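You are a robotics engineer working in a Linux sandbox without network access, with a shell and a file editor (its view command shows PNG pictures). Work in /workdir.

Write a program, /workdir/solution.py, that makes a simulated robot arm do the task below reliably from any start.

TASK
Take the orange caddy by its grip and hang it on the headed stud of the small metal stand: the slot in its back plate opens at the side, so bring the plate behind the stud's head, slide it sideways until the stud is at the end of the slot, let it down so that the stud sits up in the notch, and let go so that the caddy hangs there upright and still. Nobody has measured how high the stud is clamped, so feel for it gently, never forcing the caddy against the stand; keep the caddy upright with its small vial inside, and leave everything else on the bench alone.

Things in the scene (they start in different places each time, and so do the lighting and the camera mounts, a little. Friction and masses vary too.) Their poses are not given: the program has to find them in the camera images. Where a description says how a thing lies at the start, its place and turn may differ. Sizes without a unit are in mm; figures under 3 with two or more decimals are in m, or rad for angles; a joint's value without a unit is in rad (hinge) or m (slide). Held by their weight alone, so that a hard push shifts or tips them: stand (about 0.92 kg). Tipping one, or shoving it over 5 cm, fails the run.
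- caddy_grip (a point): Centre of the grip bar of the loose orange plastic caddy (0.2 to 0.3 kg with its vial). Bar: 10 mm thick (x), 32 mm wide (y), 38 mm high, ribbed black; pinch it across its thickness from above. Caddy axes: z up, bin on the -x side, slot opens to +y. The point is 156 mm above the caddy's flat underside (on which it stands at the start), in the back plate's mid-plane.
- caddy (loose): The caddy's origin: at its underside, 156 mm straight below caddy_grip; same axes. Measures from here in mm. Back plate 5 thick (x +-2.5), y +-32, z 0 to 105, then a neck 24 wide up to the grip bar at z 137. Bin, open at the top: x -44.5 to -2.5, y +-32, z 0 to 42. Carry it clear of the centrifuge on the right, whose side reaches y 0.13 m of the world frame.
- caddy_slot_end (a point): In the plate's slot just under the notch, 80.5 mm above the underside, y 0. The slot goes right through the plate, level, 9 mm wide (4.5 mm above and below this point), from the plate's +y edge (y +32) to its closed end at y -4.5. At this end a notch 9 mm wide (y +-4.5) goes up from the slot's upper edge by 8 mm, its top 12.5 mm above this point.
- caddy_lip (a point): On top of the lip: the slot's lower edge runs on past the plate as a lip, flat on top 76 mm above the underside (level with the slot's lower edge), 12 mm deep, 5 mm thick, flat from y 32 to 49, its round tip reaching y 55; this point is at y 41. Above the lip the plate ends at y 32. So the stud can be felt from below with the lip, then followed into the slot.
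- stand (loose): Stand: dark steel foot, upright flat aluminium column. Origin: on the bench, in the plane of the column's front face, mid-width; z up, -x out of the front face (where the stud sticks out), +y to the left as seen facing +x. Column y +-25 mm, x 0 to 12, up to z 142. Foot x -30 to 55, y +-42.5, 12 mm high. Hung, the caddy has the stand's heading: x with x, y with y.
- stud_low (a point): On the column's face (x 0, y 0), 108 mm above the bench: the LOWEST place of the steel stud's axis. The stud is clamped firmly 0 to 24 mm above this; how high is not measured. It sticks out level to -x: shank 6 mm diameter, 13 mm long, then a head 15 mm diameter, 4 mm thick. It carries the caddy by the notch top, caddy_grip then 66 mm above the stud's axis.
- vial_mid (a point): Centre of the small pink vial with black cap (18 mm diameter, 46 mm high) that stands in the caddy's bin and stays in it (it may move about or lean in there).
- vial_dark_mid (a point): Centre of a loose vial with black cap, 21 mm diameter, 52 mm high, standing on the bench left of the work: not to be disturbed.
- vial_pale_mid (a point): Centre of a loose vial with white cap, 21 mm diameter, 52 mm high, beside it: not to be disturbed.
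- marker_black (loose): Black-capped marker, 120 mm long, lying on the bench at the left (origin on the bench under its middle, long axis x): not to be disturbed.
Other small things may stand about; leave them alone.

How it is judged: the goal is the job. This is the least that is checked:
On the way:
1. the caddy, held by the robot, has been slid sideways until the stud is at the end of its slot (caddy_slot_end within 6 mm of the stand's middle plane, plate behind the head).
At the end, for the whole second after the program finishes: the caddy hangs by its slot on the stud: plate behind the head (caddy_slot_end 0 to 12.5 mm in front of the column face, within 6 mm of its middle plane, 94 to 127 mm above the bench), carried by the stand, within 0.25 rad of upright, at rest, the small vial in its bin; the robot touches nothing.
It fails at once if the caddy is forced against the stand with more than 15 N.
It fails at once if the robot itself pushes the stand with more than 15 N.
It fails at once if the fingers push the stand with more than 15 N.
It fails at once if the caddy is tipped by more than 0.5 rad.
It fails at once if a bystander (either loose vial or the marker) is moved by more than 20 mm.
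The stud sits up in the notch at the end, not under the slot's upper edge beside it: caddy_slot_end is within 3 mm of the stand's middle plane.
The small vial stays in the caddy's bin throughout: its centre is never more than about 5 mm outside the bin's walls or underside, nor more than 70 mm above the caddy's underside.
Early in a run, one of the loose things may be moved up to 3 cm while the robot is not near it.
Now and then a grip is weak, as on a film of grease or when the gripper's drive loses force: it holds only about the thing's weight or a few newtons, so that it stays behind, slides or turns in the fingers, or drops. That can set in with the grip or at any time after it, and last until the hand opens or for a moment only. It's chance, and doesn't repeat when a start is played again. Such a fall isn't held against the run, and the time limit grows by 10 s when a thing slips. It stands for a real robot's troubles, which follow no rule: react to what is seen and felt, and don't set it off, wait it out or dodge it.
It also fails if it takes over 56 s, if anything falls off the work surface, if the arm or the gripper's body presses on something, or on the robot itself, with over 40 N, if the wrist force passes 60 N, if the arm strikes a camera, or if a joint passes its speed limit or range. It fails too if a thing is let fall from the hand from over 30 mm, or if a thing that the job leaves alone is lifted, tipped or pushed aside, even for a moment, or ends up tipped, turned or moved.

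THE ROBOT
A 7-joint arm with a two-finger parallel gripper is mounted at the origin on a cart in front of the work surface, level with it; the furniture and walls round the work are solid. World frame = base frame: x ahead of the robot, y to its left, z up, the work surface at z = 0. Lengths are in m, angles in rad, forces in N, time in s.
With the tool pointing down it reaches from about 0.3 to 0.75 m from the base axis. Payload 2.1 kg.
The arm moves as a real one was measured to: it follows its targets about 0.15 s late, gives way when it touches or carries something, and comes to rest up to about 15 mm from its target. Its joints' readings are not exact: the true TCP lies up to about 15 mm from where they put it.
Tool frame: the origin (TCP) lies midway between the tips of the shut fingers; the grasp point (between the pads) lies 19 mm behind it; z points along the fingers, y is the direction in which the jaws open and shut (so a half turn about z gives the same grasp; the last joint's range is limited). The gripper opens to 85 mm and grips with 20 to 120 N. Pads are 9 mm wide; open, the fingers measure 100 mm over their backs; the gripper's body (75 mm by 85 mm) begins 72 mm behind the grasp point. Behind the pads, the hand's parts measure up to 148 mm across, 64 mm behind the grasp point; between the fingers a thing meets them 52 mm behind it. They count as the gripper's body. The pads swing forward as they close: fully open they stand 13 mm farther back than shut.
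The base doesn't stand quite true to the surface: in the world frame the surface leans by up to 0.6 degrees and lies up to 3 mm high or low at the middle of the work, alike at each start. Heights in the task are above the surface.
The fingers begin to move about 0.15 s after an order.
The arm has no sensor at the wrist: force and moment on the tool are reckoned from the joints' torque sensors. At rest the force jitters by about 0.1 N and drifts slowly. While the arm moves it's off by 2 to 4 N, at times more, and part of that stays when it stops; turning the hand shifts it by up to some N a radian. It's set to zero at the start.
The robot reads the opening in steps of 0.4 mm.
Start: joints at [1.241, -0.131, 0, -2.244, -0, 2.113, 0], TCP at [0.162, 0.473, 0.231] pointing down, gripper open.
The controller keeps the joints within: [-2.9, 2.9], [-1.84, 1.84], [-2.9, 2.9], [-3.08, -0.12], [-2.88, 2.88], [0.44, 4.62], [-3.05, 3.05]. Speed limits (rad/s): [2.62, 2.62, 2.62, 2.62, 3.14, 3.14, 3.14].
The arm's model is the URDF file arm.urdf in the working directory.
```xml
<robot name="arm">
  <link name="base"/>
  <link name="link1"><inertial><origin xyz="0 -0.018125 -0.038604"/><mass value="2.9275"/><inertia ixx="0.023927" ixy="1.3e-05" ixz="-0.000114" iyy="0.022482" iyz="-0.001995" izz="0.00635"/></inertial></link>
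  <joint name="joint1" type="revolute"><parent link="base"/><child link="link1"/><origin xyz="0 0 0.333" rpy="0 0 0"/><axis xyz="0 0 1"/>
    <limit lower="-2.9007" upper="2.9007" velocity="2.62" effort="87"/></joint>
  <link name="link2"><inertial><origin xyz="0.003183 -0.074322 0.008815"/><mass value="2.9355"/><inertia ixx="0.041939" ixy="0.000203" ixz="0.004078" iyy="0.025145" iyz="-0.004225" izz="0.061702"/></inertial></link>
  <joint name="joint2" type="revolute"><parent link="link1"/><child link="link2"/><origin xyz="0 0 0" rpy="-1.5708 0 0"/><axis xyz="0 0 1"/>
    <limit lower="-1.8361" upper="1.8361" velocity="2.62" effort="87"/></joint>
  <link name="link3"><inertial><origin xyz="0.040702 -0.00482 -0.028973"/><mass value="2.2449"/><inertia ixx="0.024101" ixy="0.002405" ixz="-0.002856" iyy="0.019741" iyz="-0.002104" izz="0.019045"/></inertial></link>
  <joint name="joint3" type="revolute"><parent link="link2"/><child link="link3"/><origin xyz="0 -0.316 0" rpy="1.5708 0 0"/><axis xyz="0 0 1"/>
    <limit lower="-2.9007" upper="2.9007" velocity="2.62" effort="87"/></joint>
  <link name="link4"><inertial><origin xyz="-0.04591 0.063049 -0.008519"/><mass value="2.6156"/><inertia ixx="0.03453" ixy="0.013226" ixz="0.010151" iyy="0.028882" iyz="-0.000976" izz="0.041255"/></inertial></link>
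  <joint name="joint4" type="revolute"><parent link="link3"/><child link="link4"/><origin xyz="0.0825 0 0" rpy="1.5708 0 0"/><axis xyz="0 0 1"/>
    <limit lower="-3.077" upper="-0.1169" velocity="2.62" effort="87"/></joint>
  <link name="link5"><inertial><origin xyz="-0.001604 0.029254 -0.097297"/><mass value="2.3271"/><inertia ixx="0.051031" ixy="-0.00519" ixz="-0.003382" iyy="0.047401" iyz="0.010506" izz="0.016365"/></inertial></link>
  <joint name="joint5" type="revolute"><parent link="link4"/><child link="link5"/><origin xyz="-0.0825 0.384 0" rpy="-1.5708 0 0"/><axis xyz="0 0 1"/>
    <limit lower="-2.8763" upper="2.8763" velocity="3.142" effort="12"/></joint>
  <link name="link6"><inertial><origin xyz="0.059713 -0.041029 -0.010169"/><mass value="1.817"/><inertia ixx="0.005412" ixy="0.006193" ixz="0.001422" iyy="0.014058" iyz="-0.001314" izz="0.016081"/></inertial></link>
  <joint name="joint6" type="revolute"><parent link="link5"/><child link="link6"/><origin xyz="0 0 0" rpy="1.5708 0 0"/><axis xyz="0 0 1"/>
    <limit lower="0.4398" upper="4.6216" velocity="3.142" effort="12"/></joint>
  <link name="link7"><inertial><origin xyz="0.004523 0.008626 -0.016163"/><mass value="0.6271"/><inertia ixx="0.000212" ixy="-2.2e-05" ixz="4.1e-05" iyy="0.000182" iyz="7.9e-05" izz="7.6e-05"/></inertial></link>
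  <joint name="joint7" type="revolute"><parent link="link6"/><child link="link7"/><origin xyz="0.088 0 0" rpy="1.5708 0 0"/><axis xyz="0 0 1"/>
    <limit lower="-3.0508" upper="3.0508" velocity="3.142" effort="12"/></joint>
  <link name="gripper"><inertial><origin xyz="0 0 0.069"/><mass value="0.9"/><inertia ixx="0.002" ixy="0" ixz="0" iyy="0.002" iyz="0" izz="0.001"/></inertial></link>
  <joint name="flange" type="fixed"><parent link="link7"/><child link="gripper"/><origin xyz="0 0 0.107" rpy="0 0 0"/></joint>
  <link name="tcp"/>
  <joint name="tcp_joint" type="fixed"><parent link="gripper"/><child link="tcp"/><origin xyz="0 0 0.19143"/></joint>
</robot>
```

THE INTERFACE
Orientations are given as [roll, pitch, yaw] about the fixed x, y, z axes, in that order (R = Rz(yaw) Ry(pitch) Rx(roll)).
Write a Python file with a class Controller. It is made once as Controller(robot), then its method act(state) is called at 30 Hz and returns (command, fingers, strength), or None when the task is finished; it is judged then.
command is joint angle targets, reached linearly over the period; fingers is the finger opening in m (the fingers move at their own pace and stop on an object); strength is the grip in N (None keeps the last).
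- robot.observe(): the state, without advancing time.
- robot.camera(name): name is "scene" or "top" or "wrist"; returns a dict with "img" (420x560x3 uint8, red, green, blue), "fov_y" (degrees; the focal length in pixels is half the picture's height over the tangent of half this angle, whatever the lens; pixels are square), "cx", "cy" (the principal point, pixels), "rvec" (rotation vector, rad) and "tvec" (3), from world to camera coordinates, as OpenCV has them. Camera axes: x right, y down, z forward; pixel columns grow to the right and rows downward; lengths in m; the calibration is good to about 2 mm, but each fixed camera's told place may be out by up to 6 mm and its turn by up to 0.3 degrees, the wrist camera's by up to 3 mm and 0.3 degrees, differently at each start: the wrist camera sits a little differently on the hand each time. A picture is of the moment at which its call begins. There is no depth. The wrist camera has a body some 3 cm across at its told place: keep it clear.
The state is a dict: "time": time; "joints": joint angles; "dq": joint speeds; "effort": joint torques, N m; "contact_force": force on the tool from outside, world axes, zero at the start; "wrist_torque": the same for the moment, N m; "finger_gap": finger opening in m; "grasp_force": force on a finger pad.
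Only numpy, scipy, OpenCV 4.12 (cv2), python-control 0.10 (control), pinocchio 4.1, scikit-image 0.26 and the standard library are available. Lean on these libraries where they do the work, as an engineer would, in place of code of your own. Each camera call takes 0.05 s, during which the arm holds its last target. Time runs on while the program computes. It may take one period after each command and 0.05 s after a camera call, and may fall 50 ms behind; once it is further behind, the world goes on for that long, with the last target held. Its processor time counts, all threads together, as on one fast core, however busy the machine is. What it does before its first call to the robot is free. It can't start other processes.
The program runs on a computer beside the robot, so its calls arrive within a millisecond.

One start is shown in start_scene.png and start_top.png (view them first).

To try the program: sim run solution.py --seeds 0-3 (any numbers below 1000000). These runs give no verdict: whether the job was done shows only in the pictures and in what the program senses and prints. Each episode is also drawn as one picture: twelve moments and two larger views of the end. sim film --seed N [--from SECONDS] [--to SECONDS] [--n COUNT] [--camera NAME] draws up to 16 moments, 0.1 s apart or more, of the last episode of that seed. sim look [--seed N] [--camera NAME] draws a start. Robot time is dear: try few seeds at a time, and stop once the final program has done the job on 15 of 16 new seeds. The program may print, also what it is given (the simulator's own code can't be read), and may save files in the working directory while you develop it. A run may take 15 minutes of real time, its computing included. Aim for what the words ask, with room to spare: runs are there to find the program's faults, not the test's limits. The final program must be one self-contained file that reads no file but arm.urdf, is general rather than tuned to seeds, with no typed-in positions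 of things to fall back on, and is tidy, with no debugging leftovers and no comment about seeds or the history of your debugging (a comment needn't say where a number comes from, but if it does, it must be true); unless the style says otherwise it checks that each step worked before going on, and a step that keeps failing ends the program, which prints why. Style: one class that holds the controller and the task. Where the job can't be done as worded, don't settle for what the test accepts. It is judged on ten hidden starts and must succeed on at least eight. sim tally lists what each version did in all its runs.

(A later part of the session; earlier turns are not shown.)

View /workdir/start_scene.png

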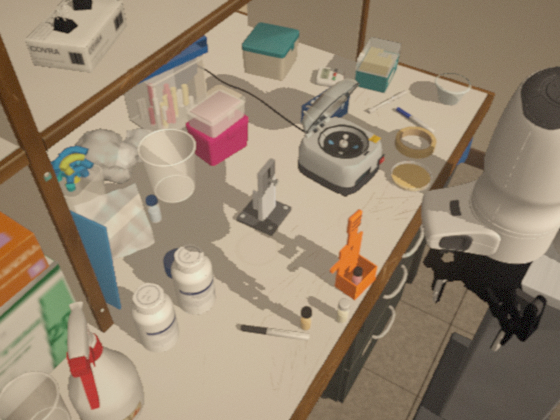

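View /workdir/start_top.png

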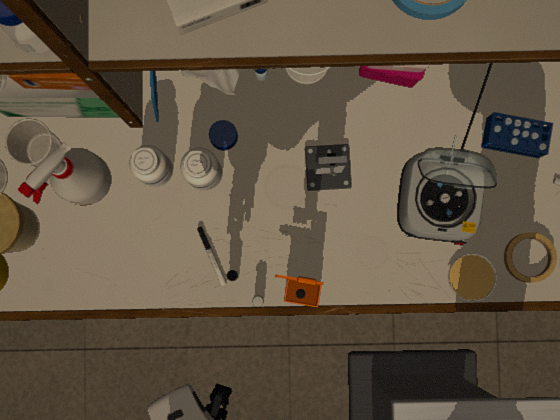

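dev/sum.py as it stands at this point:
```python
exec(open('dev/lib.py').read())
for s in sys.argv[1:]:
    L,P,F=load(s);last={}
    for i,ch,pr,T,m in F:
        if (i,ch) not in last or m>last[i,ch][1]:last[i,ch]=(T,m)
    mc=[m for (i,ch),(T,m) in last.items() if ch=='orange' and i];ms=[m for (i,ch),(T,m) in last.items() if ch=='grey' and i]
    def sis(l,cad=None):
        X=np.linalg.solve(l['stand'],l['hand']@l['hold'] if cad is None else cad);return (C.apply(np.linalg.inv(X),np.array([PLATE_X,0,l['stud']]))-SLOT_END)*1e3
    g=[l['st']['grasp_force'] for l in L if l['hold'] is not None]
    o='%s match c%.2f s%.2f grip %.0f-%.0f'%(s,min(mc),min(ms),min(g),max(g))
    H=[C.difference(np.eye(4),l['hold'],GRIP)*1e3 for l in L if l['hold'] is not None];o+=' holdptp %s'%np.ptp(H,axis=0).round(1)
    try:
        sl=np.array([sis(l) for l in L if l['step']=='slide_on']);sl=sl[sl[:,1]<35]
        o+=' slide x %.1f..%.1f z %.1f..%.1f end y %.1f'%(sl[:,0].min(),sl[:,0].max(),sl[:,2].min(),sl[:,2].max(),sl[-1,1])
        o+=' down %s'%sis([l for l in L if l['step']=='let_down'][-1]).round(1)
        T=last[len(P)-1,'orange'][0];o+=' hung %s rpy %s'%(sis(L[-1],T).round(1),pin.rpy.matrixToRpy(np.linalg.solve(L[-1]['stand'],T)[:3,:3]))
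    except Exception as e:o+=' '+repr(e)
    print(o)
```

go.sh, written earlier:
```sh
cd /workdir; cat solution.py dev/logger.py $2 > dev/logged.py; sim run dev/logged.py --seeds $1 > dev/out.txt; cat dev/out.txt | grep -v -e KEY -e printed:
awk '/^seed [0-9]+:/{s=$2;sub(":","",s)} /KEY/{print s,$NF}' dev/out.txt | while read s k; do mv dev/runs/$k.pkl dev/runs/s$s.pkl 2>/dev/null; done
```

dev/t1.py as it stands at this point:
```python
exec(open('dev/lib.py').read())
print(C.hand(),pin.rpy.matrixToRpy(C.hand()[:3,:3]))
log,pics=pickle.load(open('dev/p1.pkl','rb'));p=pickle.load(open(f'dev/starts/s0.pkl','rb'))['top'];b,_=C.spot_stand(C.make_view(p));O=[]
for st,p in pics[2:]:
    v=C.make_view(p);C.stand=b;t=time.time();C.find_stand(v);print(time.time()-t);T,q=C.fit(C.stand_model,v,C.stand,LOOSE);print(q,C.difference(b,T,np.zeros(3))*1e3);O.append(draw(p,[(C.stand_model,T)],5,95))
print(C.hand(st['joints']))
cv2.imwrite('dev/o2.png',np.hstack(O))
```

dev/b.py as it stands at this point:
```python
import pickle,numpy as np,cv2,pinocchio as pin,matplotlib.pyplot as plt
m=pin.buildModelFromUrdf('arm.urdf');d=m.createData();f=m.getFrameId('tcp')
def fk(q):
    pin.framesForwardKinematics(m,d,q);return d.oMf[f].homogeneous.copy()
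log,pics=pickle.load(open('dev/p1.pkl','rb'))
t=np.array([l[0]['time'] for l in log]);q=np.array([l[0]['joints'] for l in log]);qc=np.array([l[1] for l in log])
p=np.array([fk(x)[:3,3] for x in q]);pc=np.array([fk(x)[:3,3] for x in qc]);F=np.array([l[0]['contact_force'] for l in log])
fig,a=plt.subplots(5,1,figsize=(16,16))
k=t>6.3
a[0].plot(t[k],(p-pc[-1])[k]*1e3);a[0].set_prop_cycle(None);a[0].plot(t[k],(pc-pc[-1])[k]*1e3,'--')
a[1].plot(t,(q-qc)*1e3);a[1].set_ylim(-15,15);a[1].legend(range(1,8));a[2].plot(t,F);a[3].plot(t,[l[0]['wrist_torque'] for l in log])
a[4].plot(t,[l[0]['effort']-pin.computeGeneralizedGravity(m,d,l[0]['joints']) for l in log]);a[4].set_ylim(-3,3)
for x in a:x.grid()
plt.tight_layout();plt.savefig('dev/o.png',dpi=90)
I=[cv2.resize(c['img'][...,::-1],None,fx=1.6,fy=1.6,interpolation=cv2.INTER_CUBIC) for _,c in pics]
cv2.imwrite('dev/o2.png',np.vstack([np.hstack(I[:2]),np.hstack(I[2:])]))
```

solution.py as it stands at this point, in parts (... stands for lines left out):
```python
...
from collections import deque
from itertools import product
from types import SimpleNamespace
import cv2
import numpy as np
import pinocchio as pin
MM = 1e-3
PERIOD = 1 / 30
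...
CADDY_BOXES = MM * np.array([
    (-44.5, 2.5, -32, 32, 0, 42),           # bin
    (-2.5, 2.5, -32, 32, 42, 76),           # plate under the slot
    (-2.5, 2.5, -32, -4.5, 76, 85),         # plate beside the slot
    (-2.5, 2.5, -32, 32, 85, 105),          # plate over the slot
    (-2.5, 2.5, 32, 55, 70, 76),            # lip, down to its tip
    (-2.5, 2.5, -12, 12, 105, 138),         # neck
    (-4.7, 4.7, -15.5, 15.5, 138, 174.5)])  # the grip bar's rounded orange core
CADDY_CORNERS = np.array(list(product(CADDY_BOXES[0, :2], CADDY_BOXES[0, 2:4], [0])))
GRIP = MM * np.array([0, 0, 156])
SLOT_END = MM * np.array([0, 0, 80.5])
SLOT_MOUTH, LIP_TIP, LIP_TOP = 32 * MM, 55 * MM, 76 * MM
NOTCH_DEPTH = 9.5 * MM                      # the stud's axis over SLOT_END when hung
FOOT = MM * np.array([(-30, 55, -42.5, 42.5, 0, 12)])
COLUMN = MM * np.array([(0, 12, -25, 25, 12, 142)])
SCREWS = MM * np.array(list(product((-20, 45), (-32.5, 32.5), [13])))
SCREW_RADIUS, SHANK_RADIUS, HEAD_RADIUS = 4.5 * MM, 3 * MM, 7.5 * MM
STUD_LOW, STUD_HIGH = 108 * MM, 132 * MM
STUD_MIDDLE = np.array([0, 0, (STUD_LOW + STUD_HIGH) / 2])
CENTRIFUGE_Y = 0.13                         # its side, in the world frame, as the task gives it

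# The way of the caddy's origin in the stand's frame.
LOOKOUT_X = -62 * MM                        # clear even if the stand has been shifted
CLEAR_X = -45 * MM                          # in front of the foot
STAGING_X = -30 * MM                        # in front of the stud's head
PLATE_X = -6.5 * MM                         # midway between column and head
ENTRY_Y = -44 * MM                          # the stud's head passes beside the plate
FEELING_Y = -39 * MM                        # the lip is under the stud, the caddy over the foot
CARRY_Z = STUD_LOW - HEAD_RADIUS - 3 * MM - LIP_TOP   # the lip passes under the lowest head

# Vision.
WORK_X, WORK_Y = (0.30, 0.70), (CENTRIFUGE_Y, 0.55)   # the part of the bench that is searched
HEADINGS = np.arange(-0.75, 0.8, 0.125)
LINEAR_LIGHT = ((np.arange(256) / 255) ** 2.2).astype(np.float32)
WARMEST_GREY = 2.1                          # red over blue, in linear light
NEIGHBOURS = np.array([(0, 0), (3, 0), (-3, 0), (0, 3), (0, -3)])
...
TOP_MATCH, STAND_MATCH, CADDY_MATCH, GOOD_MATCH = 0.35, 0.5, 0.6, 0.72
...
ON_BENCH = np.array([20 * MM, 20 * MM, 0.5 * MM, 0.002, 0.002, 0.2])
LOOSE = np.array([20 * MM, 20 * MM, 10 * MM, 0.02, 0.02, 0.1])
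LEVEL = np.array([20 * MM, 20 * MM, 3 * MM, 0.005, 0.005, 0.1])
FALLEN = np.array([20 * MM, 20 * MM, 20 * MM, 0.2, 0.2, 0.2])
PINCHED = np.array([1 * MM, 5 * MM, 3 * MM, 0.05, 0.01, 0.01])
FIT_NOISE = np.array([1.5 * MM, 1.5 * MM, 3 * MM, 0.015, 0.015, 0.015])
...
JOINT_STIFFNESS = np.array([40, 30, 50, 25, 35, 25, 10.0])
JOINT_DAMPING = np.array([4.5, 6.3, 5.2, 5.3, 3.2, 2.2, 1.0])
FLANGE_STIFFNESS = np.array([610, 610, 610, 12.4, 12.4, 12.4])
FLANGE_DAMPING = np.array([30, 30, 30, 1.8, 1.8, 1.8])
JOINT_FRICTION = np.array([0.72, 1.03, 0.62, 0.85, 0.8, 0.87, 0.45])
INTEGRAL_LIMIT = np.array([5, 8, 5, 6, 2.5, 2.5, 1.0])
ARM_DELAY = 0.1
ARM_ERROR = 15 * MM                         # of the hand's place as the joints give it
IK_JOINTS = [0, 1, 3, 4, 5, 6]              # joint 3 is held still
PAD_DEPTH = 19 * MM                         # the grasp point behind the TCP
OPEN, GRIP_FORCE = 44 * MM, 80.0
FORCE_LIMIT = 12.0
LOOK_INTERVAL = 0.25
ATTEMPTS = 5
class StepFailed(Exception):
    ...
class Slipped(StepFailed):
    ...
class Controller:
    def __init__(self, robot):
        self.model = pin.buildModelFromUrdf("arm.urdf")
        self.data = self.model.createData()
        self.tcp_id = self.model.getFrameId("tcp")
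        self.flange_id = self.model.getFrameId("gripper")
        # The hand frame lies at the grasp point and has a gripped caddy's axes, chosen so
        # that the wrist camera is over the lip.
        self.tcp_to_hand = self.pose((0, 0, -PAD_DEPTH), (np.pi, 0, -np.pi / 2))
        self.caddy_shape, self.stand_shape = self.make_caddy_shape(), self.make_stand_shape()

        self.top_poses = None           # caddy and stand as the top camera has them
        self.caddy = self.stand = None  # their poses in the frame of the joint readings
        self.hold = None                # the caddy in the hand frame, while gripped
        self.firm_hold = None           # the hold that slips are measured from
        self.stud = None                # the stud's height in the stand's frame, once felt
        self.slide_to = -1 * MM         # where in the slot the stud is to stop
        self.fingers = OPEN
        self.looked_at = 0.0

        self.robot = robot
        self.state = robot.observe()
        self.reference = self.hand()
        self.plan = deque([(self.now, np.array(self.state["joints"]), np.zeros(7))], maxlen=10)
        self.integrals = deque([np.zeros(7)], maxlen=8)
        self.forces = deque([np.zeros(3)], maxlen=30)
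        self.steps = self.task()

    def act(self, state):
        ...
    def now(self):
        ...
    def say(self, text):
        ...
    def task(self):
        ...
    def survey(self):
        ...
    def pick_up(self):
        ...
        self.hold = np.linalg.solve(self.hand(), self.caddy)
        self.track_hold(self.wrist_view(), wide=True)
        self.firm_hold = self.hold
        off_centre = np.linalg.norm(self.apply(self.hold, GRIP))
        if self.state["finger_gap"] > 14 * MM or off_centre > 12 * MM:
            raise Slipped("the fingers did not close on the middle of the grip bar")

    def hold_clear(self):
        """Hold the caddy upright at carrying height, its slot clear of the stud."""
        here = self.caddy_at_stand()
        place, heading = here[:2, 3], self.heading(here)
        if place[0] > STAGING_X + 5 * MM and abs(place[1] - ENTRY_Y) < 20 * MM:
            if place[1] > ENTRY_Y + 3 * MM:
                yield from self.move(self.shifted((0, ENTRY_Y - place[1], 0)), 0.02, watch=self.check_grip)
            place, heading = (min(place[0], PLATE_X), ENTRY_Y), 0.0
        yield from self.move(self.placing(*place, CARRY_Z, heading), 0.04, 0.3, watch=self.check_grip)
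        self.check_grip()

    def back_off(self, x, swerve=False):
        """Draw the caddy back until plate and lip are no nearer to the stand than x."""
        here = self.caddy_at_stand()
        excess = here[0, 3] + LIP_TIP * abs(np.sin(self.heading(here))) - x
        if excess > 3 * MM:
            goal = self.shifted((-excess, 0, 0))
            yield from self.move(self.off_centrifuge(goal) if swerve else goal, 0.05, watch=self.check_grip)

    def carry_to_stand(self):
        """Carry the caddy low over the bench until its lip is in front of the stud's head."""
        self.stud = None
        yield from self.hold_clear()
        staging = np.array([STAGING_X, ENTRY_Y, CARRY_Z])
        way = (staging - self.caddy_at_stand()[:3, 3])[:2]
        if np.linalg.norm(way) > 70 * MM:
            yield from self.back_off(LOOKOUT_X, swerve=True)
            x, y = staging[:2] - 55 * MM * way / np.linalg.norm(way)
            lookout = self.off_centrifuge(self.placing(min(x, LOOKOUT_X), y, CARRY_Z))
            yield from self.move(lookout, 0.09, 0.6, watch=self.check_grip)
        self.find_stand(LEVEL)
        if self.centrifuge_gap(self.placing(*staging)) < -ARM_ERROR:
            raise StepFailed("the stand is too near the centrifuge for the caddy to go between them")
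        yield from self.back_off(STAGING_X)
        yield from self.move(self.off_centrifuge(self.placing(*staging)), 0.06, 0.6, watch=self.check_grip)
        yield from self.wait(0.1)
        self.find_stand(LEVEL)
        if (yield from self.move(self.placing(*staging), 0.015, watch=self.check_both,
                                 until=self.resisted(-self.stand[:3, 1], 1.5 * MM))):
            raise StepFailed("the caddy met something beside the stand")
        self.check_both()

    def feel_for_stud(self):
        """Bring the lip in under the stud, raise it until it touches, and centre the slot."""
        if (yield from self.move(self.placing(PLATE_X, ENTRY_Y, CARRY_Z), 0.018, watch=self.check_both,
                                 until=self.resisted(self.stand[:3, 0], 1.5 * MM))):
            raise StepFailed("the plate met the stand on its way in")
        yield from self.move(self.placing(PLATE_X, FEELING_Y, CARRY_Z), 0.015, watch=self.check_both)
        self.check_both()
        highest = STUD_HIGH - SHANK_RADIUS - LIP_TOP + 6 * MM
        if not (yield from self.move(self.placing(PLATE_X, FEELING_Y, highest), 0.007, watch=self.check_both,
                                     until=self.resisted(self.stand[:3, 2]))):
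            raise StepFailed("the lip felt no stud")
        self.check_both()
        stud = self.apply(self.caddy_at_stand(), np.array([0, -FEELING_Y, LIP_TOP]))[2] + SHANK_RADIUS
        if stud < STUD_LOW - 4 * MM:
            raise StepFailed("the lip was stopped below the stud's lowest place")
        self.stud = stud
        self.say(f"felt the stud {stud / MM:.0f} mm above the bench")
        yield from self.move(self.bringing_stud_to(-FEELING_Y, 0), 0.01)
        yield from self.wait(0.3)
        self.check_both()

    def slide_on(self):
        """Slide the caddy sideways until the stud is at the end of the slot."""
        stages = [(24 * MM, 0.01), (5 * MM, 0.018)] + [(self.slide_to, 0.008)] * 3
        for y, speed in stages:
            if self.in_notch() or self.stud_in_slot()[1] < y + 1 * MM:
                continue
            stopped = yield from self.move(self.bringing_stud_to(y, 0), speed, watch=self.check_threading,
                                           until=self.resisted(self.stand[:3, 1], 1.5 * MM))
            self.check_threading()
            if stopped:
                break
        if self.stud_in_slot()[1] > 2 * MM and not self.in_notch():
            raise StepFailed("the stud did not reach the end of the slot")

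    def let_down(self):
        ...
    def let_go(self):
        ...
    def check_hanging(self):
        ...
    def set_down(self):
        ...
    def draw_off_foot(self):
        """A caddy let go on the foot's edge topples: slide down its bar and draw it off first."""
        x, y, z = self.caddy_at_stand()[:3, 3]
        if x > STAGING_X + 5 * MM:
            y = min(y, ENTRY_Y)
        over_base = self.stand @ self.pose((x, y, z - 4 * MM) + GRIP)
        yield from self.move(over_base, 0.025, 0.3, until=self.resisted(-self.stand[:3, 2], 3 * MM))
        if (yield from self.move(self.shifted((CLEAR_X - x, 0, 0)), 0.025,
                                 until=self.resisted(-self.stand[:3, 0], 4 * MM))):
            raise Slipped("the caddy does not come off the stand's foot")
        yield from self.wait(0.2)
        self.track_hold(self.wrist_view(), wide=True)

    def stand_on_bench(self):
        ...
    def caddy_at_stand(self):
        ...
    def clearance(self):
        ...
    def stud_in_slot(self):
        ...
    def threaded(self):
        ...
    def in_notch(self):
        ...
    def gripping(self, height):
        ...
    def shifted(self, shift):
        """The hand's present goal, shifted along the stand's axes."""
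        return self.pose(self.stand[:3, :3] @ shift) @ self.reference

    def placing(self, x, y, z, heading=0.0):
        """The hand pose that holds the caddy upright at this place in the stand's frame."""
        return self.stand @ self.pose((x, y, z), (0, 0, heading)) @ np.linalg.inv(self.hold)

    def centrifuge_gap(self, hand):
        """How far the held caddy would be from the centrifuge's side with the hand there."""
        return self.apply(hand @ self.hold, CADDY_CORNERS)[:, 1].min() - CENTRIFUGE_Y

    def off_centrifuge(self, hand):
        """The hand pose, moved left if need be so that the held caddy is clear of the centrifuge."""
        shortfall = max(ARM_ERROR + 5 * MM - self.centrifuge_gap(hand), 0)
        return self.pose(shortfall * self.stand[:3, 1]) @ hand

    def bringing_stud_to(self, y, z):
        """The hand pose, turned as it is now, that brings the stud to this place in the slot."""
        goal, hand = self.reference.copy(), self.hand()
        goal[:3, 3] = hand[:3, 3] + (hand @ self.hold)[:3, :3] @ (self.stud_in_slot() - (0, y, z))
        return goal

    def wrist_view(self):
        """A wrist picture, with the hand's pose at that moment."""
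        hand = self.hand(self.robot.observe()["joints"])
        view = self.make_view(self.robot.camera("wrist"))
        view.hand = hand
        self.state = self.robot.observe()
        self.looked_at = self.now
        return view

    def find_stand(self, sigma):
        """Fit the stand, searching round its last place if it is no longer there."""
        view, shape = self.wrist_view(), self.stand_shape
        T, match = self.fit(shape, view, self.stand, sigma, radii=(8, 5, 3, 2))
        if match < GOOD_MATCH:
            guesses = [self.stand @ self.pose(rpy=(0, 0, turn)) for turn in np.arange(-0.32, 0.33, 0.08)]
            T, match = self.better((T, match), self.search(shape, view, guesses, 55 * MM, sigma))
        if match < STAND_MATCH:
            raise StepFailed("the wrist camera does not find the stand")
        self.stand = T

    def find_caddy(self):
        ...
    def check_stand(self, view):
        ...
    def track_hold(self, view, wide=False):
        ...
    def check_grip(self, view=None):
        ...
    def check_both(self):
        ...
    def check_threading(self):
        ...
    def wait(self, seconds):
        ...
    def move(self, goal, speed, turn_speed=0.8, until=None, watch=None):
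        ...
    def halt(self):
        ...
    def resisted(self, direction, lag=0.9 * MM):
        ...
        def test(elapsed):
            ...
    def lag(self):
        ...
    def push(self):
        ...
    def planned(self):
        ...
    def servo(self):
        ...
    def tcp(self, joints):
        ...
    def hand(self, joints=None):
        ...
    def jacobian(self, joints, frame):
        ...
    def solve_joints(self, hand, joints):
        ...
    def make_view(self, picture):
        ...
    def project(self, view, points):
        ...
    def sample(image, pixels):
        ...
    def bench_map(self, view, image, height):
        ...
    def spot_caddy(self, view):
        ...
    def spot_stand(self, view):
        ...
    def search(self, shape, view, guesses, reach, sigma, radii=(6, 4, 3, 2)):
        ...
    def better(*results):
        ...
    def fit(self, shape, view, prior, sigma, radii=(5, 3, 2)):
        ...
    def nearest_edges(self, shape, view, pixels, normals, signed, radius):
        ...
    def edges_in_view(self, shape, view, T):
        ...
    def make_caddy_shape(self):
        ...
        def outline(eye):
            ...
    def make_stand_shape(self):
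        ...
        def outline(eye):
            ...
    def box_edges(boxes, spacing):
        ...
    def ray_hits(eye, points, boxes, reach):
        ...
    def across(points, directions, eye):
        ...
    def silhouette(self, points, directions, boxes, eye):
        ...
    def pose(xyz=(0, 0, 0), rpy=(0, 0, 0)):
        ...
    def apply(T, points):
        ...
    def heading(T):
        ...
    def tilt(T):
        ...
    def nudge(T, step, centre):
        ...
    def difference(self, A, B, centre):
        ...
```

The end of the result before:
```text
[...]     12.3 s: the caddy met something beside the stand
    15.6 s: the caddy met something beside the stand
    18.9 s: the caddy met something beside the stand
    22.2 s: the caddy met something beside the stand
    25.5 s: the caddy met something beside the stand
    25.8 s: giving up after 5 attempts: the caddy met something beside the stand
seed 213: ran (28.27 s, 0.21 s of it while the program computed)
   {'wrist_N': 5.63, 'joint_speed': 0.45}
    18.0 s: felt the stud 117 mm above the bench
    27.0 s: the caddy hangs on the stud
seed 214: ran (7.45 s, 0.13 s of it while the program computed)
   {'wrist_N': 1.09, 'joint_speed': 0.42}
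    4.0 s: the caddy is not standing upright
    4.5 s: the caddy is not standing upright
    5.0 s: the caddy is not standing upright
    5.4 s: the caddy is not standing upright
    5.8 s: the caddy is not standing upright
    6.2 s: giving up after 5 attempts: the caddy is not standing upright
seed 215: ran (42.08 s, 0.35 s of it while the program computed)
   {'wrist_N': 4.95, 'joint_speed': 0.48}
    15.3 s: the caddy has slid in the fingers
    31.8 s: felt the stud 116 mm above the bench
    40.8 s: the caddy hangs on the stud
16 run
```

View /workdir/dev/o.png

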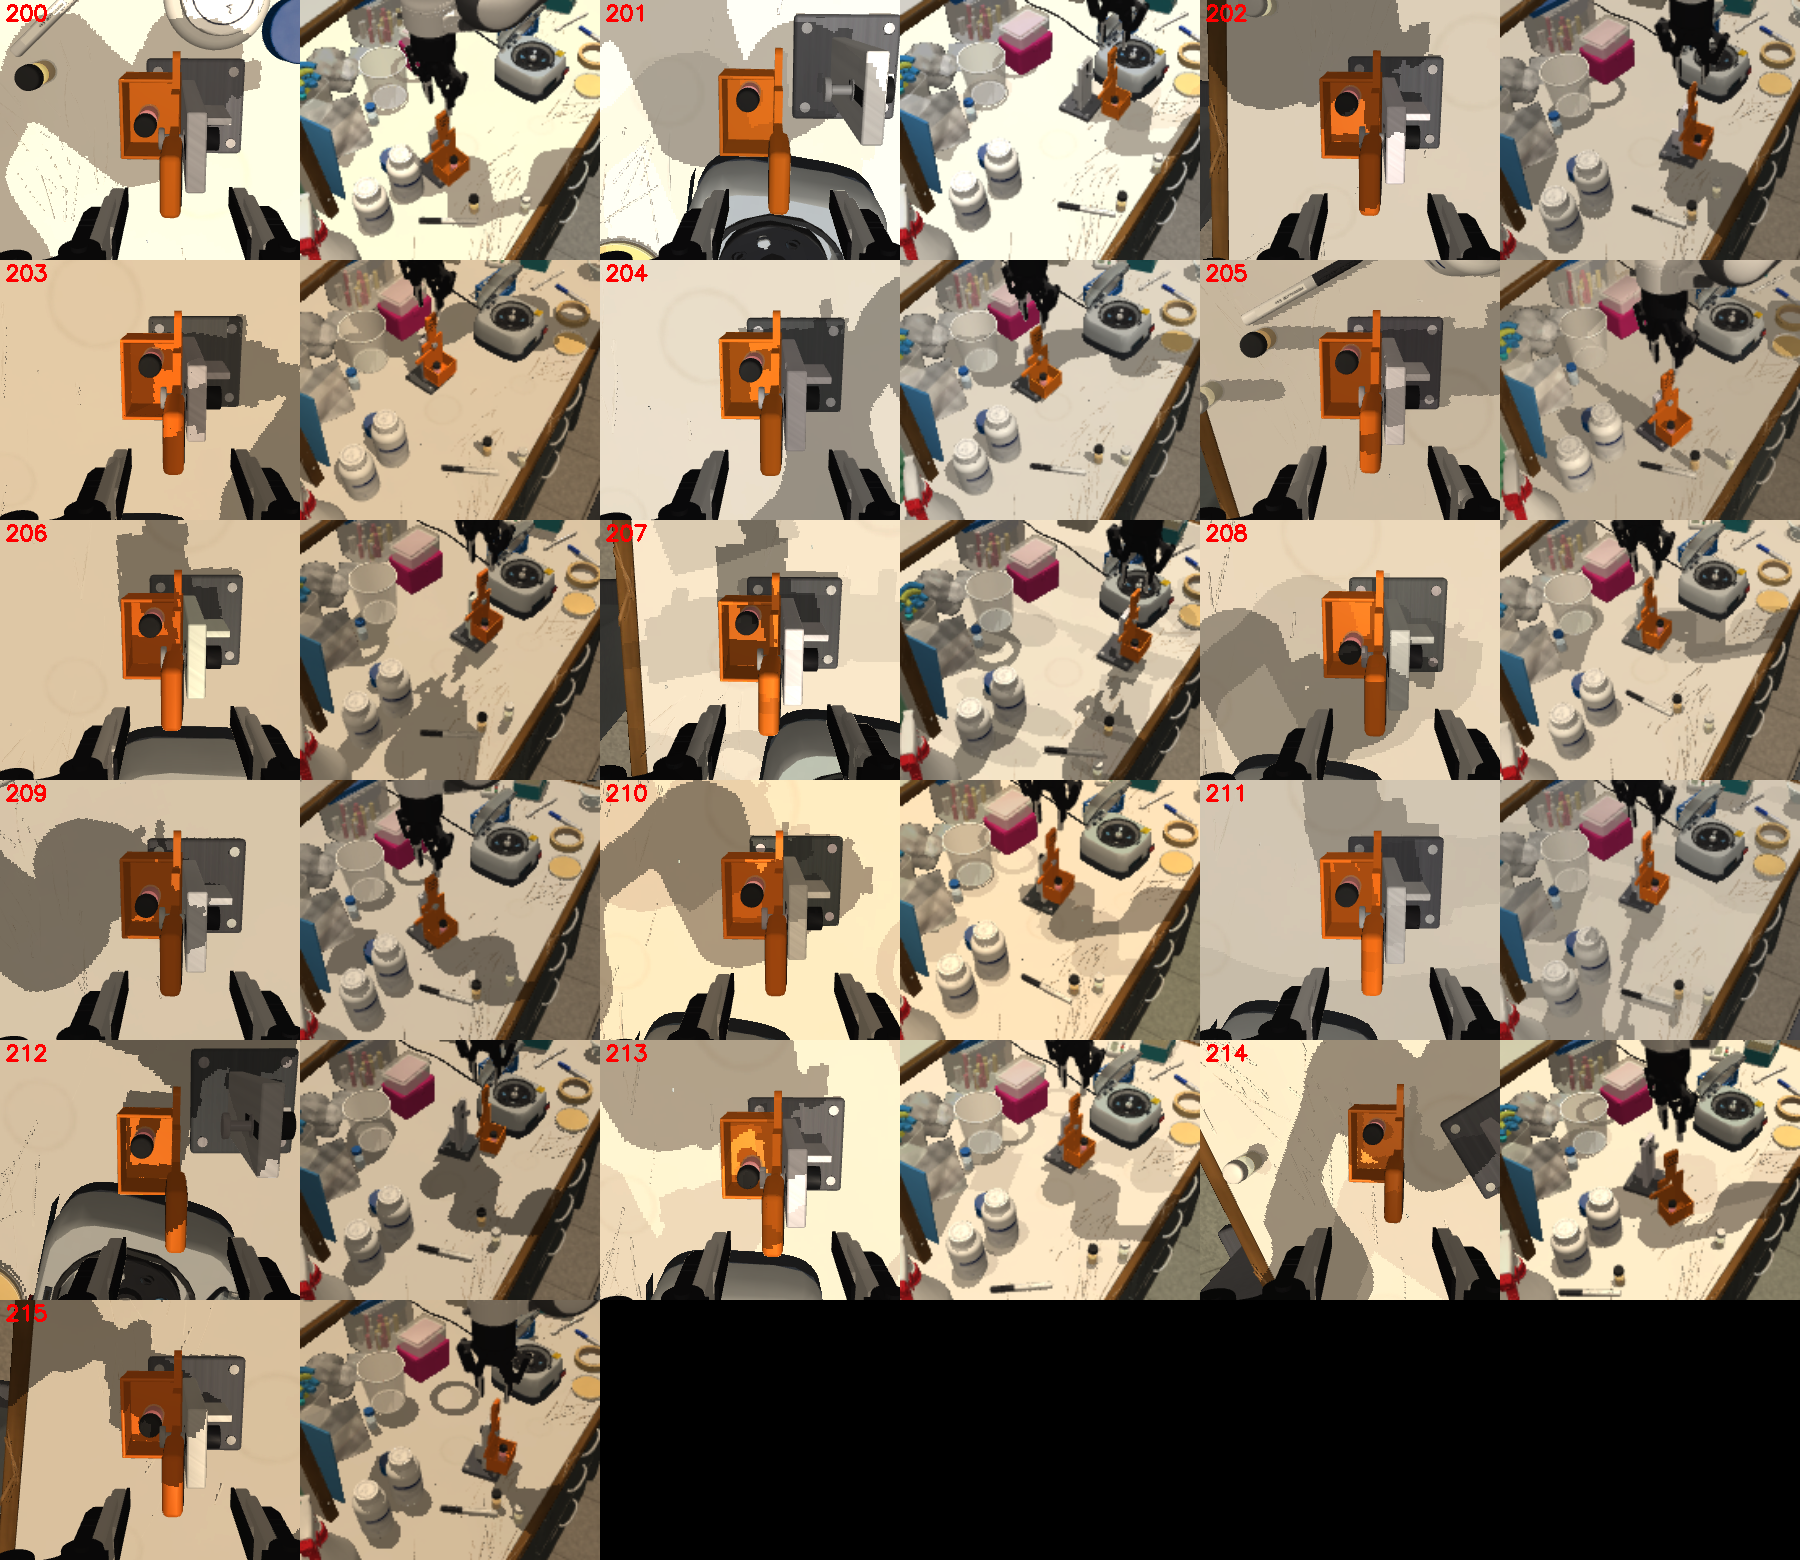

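```bash
cd /workdir; cat > dev/short.py <<'E'
B2=Controller
class Controller(B2):
    def say(s,t):
        super().say(t)
        if isinstance(t,Exception):s.steps=iter(())
E
bash dev/go.sh 201,212,214 dev/short.py | grep -v drawn; python - <<'E'
exec(open('dev/lib.py').read())
O=[]
for s in (201,212,214):
    L,P,F=load(s);print(s)
    for i,ch,pr,T,m in F:
        if (ch=='grey' and m>.6 and i<17) or (s==214):print(' ',i,ch,'%.1f %.2f'%(P[i][0],m),T[:3,3]*1e3,pin.rpy.matrixToRpy(T[:3,:3]))
    if s!=214:
        for l in L[-22::2]:X=l['hand']@l['hold'];print('   %.2f'%l['st']['time'],np.linalg.solve(l['stand'],X)[:3,3]*1e3,C.apply(X,CADDY_CORNERS)[[0,2],:2].ravel()*1e3,l['push'],l['lag']*1e3)
    f=[f for f in F if f[1]=='orange'][-1];O.append(draw(P[f[0]][2],[(C.caddy_shape,f[3])],2.5 if 0 else 3,125,(280,200),1)[:,50:700])
cv2.imwrite('dev/o2.png',np.hstack(O))
E
```

View /workdir/dev/o2.png

```text
seed 201: ran (13.93 s, 0.35 s of it while the program computed)
  peaks (forces smoothed over 0.04 s; joint_speed as a share of its limit): {'wrist_N': 3.78, 'joint_speed': 0.42}
    12.5 s: the caddy met something beside the stand
seed 212: ran (13.61 s, 0.28 s of it while the program computed)
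  peaks (forces smoothed over 0.04 s; joint_speed as a share of its limit): {'wrist_N': 3.18, 'joint_speed': 0.37}
    12.2 s: the caddy met something beside the stand
seed 214: ran (5.46 s, 0.07 s of it while the program computed)
  peaks (forces smoothed over 0.04 s; joint_speed as a share of its limit): {'wrist_N': 1.09, 'joint_speed': 0.42}
    4.0 s: the caddy is not standing upright
3 run
201
  0 grey 0.0 0.96 [575.71 238.48  -0.03] [ 0.   -0.    0.02]
  1 grey 2.5 0.97 [588.29 231.     3.11] [ 0.   -0.03  0.01]
  14 grey 10.1 0.83 [577.03 212.74   2.87] [ 0.   -0.03  0.01]
   11.77 [-29.73 -30.35  21.49] [503.2  149.91 550.17 150.53] [0.33 1.04 0.25] [-0.16  0.07 -0.03]
   11.83 [-29.75 -30.37  21.48] [503.18 149.9  550.16 150.51] [0.4  1.31 0.28] [-0.15  0.04 -0.02]
   11.90 [-29.75 -30.42  21.48] [503.19 149.85 550.16 150.46] [0.38 1.06 0.17] [-0.15 -0.2  -0.02]
   11.97 [-29.63 -30.81  21.45] [503.28 149.5  550.26 150.07] [ 0.14  1.11 -0.05] [-0.27 -0.39  0.01]
   12.03 [-29.34 -31.58  21.49] [503.55 148.77 550.52 149.3 ] [-0.03  1.7  -0.04] [-0.55 -0.49 -0.04]
   12.10 [-29.02 -32.68  21.46] [503.87 147.7  550.85 148.2 ] [ 0.36  1.79 -0.11] [-0.88 -0.41 -0.01]
   12.17 [-28.82 -33.86  21.35] [504.08 146.51 551.06 147.02] [ 0.66  1.2  -0.06] [-1.12 -0.25  0.09]
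   12.23 [-28.79 -35.02  21.11] [504.12 145.37 551.1  145.87] [1.21 0.83 0.01] [-1.23 -0.13  0.33]
   12.35 [-29.02 -36.57  20.74] [503.92 143.8  550.9  144.31] [ 1.56  0.98 -0.18] [-1.14 -0.31  0.76]
   12.42 [-29.02 -36.89  20.89] [503.92 143.49 550.9  143.99] [ 1.74  1.51 -0.46] [-1.1  -0.98  0.62]
   12.48 [-29.11 -37.17  21.16] [503.83 143.21 550.81 143.71] [ 1.98  1.43 -0.29] [-0.  0. -0.]
212
  0 grey 0.0 0.88 [569.46 213.3   -0.03] [ 0.   -0.    0.13]
  1 grey 2.5 0.84 [578.65 206.73   4.66] [-0.01 -0.03  0.12]
  12 grey 9.3 0.93 [595.67 217.39   4.97] [-0.   -0.02  0.13]
   11.48 [-29.78 -32.66  21.32] [528.62 144.13 575.24 150.02] [ 0.86 -0.56 -0.53] [0.05 0.16 0.05]
   11.55 [-30.06 -33.39  21.48] [528.41 143.39 575.03 149.26] [ 0.46 -0.58  0.07] [ 0.28 -0.09 -0.09]
   11.62 [-30.36 -34.28  21.56] [528.22 142.48 574.84 148.34] [ 0.35 -0.84 -0.08] [ 0.48 -0.19 -0.14]
   11.68 [-30.68 -35.32  21.55] [528.01 141.43 574.63 147.27] [-0.17 -0.34 -0.44] [ 0.65 -0.14 -0.11]
   11.75 [-30.88 -36.55  21.54] [527.94 140.19 574.57 146.01] [-0.55  0.29 -0.23] [ 0.71  0.09 -0.09]
   11.82 [-30.83 -37.65  21.53] [528.11 139.13 574.74 144.93] [-0.74  0.01  0.42] [ 0.62  0.19 -0.06]
   11.88 [-30.66 -38.63  21.55] [528.39 138.19 575.02 143.98] [-0.9   0.16  0.41] [ 0.47  0.17 -0.07]
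   12.00 [-30.57 -40.14  21.3 ] [528.63 136.74 575.27 142.48] [-0.52  0.31 -0.07] [ 0.39 -0.12 -0.  ]
   12.07 [-30.44 -40.68  21.34] [528.81 136.25 575.44 141.96] [0.02 1.55 0.24] [ 0.34 -0.57 -0.03]
   12.13 [-30.22 -41.05  21.42] [529.05 135.93 575.69 141.62] [0.06 1.93 0.69] [ 0.27 -1.17 -0.08]
   12.20 [-30.08 -41.46  21.48] [529.22 135.55 575.86 141.22] [0.2  2.25 0.54] [0. 0. 0.]
214
  0 orange 0.0 0.76 [511.82 366.2    0.  ] [-0.   -0.   -0.38]
  0 grey 0.0 0.99 [608.79 329.1   -0.02] [-0.  -0.   0.2]
  1 grey 2.4 0.77 [602.81 334.73   6.03] [0.05 0.05 0.18]
  2 orange 4.0 0.54 [527.47 368.27   7.28] [ 0.01 -0.03 -0.4 ]
  2 orange 4.0 0.87 [526.94 368.04   5.05] [ 0.01 -0.03 -0.4 ]
```

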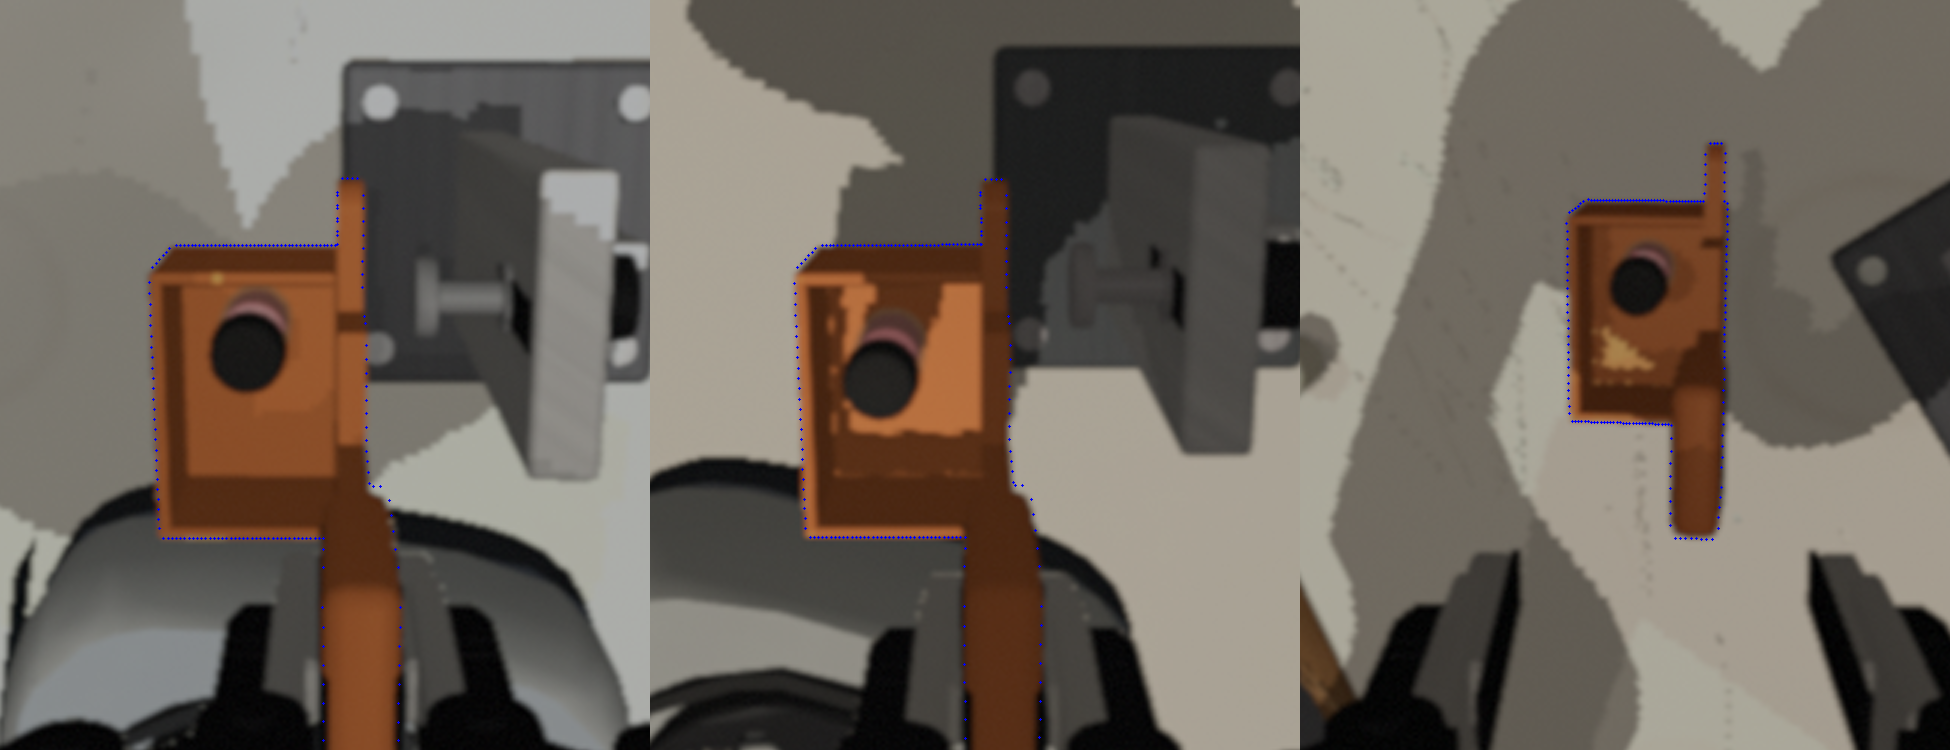

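```bash
cd /workdir; python - <<'E'
s=open('solution.py').read()
def R(a,b,n=1):
    global s
    assert s.count(a)==n,a
    s=s.replace(a,b)
a=s.index("    def hold_clear");b=s.index("    def slide_on")
s=s[:a]+'''    def hold_clear(self):
        """Hold the caddy upright at carrying height, out from behind the stud's head."""
        here = self.caddy_at_stand()
        x, y, _ = here[:3, 3]
        if x > STAGING_X + 5 * MM and abs(y - ENTRY_Y) < 20 * MM:
            if y > ENTRY_Y + 3 * MM:
                yield from self.move(self.shifted((0, ENTRY_Y - y, 0)), 0.02, watch=self.check_grip)
            lip_x = min(self.apply(here, np.array([0, -ENTRY_Y, LIP_TOP]))[0], PLATE_X)
            yield from self.move(self.offering(lip_x, ENTRY_Y, CARRY_Z), 0.04, 0.3, watch=self.check_grip)
            goal = self.offering(STAGING_X, ENTRY_Y, CARRY_Z)
        else:
            goal = self.placing(x, y, CARRY_Z, self.heading(here))
        yield from self.move(goal, 0.04, 0.3, watch=self.check_grip)
        self.check_grip()

    def back_off(self, x):
        """Draw the caddy back until plate and lip are no nearer to the stand than x."""
        here = self.caddy_at_stand()
        excess = here[0, 3] + LIP_TIP * abs(np.sin(self.heading(here))) - x
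        if excess > 3 * MM:
            yield from self.move(self.off_centrifuge(self.shifted((-excess, 0, 0))), 0.05, watch=self.check_grip)

    def carry_to_stand(self):
        """Carry the caddy low over the bench until its lip is in front of the stud's head."""
        self.stud = None
        yield from self.hold_clear()
        staging = np.array([STAGING_X, ENTRY_Y, CARRY_Z])
        way = (staging - self.caddy_at_stand()[:3, 3])[:2]
        if np.linalg.norm(way) > 70 * MM:
            yield from self.back_off(LOOKOUT_X)
            x, y = staging[:2] - 55 * MM * way / np.linalg.norm(way)
            lookout = self.off_centrifuge(self.placing(min(x, LOOKOUT_X), y, CARRY_Z))
            yield from self.move(lookout, 0.09, 0.6, watch=self.check_grip)
        self.find_stand(LEVEL)
        self.skew = TIGHT_SKEW if self.centrifuge_gap(self.placing(*staging)) < CENTRIFUGE_MARGIN else 0.0
        if self.centrifuge_gap(self.offering(*staging)) < -ARM_ERROR:
            raise StepFailed("the stand is too near the centrifuge for the caddy to go between them")
        yield from self.back_off(STAGING_X)
        yield from self.move(self.off_centrifuge(self.offering(*staging)), 0.06, 0.6, watch=self.check_grip)
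        yield from self.wait(0.1)
        self.find_stand(LEVEL)
        if (yield from self.move(self.offering(*staging), 0.015, watch=self.check_both,
                                 until=self.resisted(-self.stand[:3, 1], 1.5 * MM))):
            raise StepFailed("the caddy met something beside the stand")
        self.check_both()

    def feel_for_stud(self):
        """Bring the lip in under the stud, raise it until it touches, and centre the slot."""
        if (yield from self.move(self.offering(PLATE_X, ENTRY_Y, CARRY_Z), 0.018, watch=self.check_both,
                                 until=self.resisted(self.stand[:3, 0], 1.5 * MM))):
            raise StepFailed("the plate met the stand on its way in")
        yield from self.move(self.offering(PLATE_X, FEELING_Y, CARRY_Z), 0.015, watch=self.check_both)
        self.check_both()
        highest = STUD_HIGH - SHANK_RADIUS - LIP_TOP + 6 * MM
        if not (yield from self.move(self.offering(PLATE_X, FEELING_Y, highest), 0.007, watch=self.check_both,
                                     until=self.resisted(self.stand[:3, 2]))):
            raise StepFailed("the lip felt no stud")
        self.check_both()
        stud = self.apply(self.caddy_at_stand(), np.array([0, -FEELING_Y, LIP_TOP]))[2] + SHANK_RADIUS
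        if stud < STUD_LOW - 4 * MM:
            raise StepFailed("the lip was stopped below the stud's lowest place")
        self.stud = stud
        self.say(f"felt the stud {stud / MM:.0f} mm above the bench")
        yield from self.move(self.shifted((0, 0, self.stud_in_slot()[2])), 0.01)
        yield from self.wait(0.3)
        self.check_both()

'''+s[b:]
a=s.index("    def bringing_stud_to");b=s.index("    def wrist_view")
s=s[:a]+'''    def bringing_stud_to(self, y, z):
        """The hand pose that brings the stud to this place in the slot, the plate along the column."""
        caddy = np.linalg.solve(self.stand, self.reference @ self.hold)
        caddy = self.pose(rpy=(0, 0, -self.heading(caddy))) @ caddy
        caddy[:3, 3] = (PLATE_X, 0, self.stud) - caddy[:3, :3] @ (SLOT_END + (0, y, z))
        return self.stand @ caddy @ np.linalg.inv(self.hold)

'''+s[b:]
R('''    def centrifuge_gap(''','''    def offering(self, x, y, z):
        """As placing, but with the caddy turned by skew about the middle of its lip."""
        lip = self.pose((0, -ENTRY_Y, 0))
        caddy = self.pose((x, y, z)) @ lip @ self.pose(rpy=(0, 0, self.skew)) @ np.linalg.inv(lip)
        return self.stand @ caddy @ np.linalg.inv(self.hold)

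    def centrifuge_gap(''')
R("ARM_ERROR + 5 * MM - self.centrifuge_gap(hand)","CENTRIFUGE_MARGIN - self.centrifuge_gap(hand)")
R("STAGING_X = -30 * MM","STAGING_X = -28 * MM")
R("ENTRY_Y = -44 * MM","ENTRY_Y = -43 * MM")
R("\n# Vision.","CENTRIFUGE_MARGIN = 28 * MM                 # nearer than this, go slowly and skew the caddy\nTIGHT_SKEW = -0.22                          # swings the bin away from the centrifuge\n\n# Vision.")
R("        self.slide_to = -1","        self.skew = 0.0                 # the caddy's heading to the stand's as it goes in\n        self.slide_to = -1")
R('''        x, y, z = self.caddy_at_stand()[:3, 3]
        if x > STAGING_X''','''        here = self.caddy_at_stand()
        x, y, z = here[:3, 3]
        if x > STAGING_X''')
R("self.pose((x, y, z - 4 * MM) + GRIP)","self.pose((x, y, z - 4 * MM) + GRIP, (0, 0, self.heading(here)))")
R('''        """Fit the stand, searching round its last place if it is no longer there."""
        view, shape = self.wrist_view(), self.stand_shape
        T, match = self.fit(shape, view, self.stand, sigma, radii=(8, 5, 3, 2))
        if match < GOOD_MATCH:
            guesses = [self.stand @ self.pose(rpy=(0, 0, turn)) for turn in np.arange(-0.32, 0.33, 0.08)]
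            T, match = self.better((T, match), self.search(shape, view, guesses, 55 * MM, sigma))
''','''        """Fit the stand at its last place and search round that, in case it has been shifted."""
        view, shape = self.wrist_view(), self.stand_shape
        guesses = [self.stand @ self.pose(rpy=(0, 0, turn)) for turn in np.arange(-0.32, 0.33, 0.08)]
        T, match = self.better(self.fit(shape, view, self.stand, sigma, radii=(8, 5, 3, 2)),
                               self.search(shape, view, guesses, 55 * MM, sigma))
''')
open('solution.py','w').write(s)
E
awk 'length>113' solution.py; cat > dev/t10.py <<'E'
exec(open('dev/lib.py').read())
import glob
for f in sorted(glob.glob('dev/runs/s*.pkl')):
    try:L,P,F=load(f[10:-4])
    except Exception:continue
    C.stand=C.spot_stand(C.make_view(P[0][2]))[0];v=C.make_view(P[1][2]);C.wrist_view=lambda:v;t=time.process_time()
    C.find_stand(LOOSE);t=time.process_time()-t;S=C.stand;T,m=C.fit(C.stand_shape,v,S,LOOSE)
    E=[l['stand'] for l in L][-1]
    print(f[9:-4],'%.2f %.2fs'%(m,t),pin.log3(E[:3,:3].T@S[:3,:3])*1e3,pin.rpy.matrixToRpy(S[:3,:3])[:2]*1e3)
E
OMP_NUM_THREADS=1 python dev/t10.py; bash dev/go.sh 201,212,214 | grep -v drawn; python dev/sum.py 201 212 214
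```

```text
s1 0.90 0.29s [3.36 6.06 1.49] [  0.02 -21.05]
s10 0.90 0.26s [0.01 3.83 1.77] [ 12.88 -21.74]
s11 0.91 0.20s [2.62 1.59 0.56] [  8.77 -29.48]
s114 0.88 0.22s [0.8  0.88 0.92] [ -0.12 -22.4 ]
s14 0.98 0.21s [ 1.32  1.2  -0.91] [ -0.05 -23.7 ]
s15 0.89 0.27s [ 2.23  6.12 -0.67] [ 10.82 -21.12]
s16 0.88 0.20s [ 1.73 -0.17 -3.9 ] [  8.17 -25.48]
s17 0.86 0.20s [ 1.65  0.62 -2.77] [  8.27 -25.54]
s18 0.91 0.22s [-0.89  1.46 -0.56] [  9.64 -26.42]
s2 0.90 0.19s [ 3.99  2.81 -0.33] [  8.46 -28.55]
s201 0.97 0.24s [-0.64  0.71 -1.49] [  0.43 -27.73]
s212 0.85 0.24s [0.15 1.22 0.26] [ -6.64 -25.02]
s214 0.89 0.21s [-52.58 -79.07   1.97] [ -7.48 -30.12]
s3 0.94 0.23s [ 0.64  1.19 -1.35] [  3.28 -23.12]
s4 0.91 0.22s [ 0.68  5.26 -1.44] [  8.86 -22.58]
s5 0.88 0.22s [0.14 3.31 1.52] [  9.54 -24.37]
s6 0.91 0.23s [ 0.71  3.72 -3.92] [  7.12 -21.71]
s7 0.95 0.24s [0.99 4.7  0.16] [  6.84 -24.97]
s9 0.85 0.21s [ 0.68  1.02 -0.85] [  2.35 -23.81]
seed 201: ran (28.6 s, 0.73 s of it while the program computed)
  peaks (forces smoothed over 0.04 s; joint_speed as a share of its limit): {'wrist_N': 4.55, 'joint_speed': 0.42}
    17.7 s: felt the stud 113 mm above the bench
    26.9 s: the caddy hangs on the stud
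seed 212: ran (29.47 s, 0.71 s of it while the program computed)
  peaks (forces smoothed over 0.04 s; joint_speed as a share of its limit): {'wrist_N': 5.39, 'joint_speed': 0.37}
    18.6 s: felt the stud 124 mm above the bench
    27.8 s: the caddy hangs on the stud
seed 214: ran (31.01 s, 0.88 s of it while the program computed)
  peaks (forces smoothed over 0.04 s; joint_speed as a share of its limit): {'wrist_N': 6.0, 'joint_speed': 0.42}
    20.3 s: felt the stud 133 mm above the bench
    29.3 s: the caddy hangs on the stud
3 run
201 match c0.82 s0.83 grip 0-79 holdptp [0.1 0.7 1.1 4.8 1.4 2.3] slide x -0.2..1.0 z -0.1..0.3 end y -1.2 down [-0.2 -0.4  9.8] hung [-0.8  0.6 10.9] rpy [-0.01 -0.04 -0.01]
212 match c0.84 s0.79 grip 0-79 holdptp [0.1 0.9 1.3 5.5 2.1 2.9] slide x -0.2..0.9 z -0.3..0.4 end y -1.3 down [ 0.  -0.4  9.6] hung [-0.2  0.3  9.7] rpy [-0.01 -0.06 -0.  ]
214 match c0.82 s0.80 grip 0-79 holdptp [0.2 1.8 2.1 7.7 3.4 6.3] slide x -0.9..0.7 z -0.2..0.3 end y -1.2 down [-0.  -0.2  9.5] hung [-0.3  1.  11. ] rpy [ 0.   -0.04 -0.01]
```

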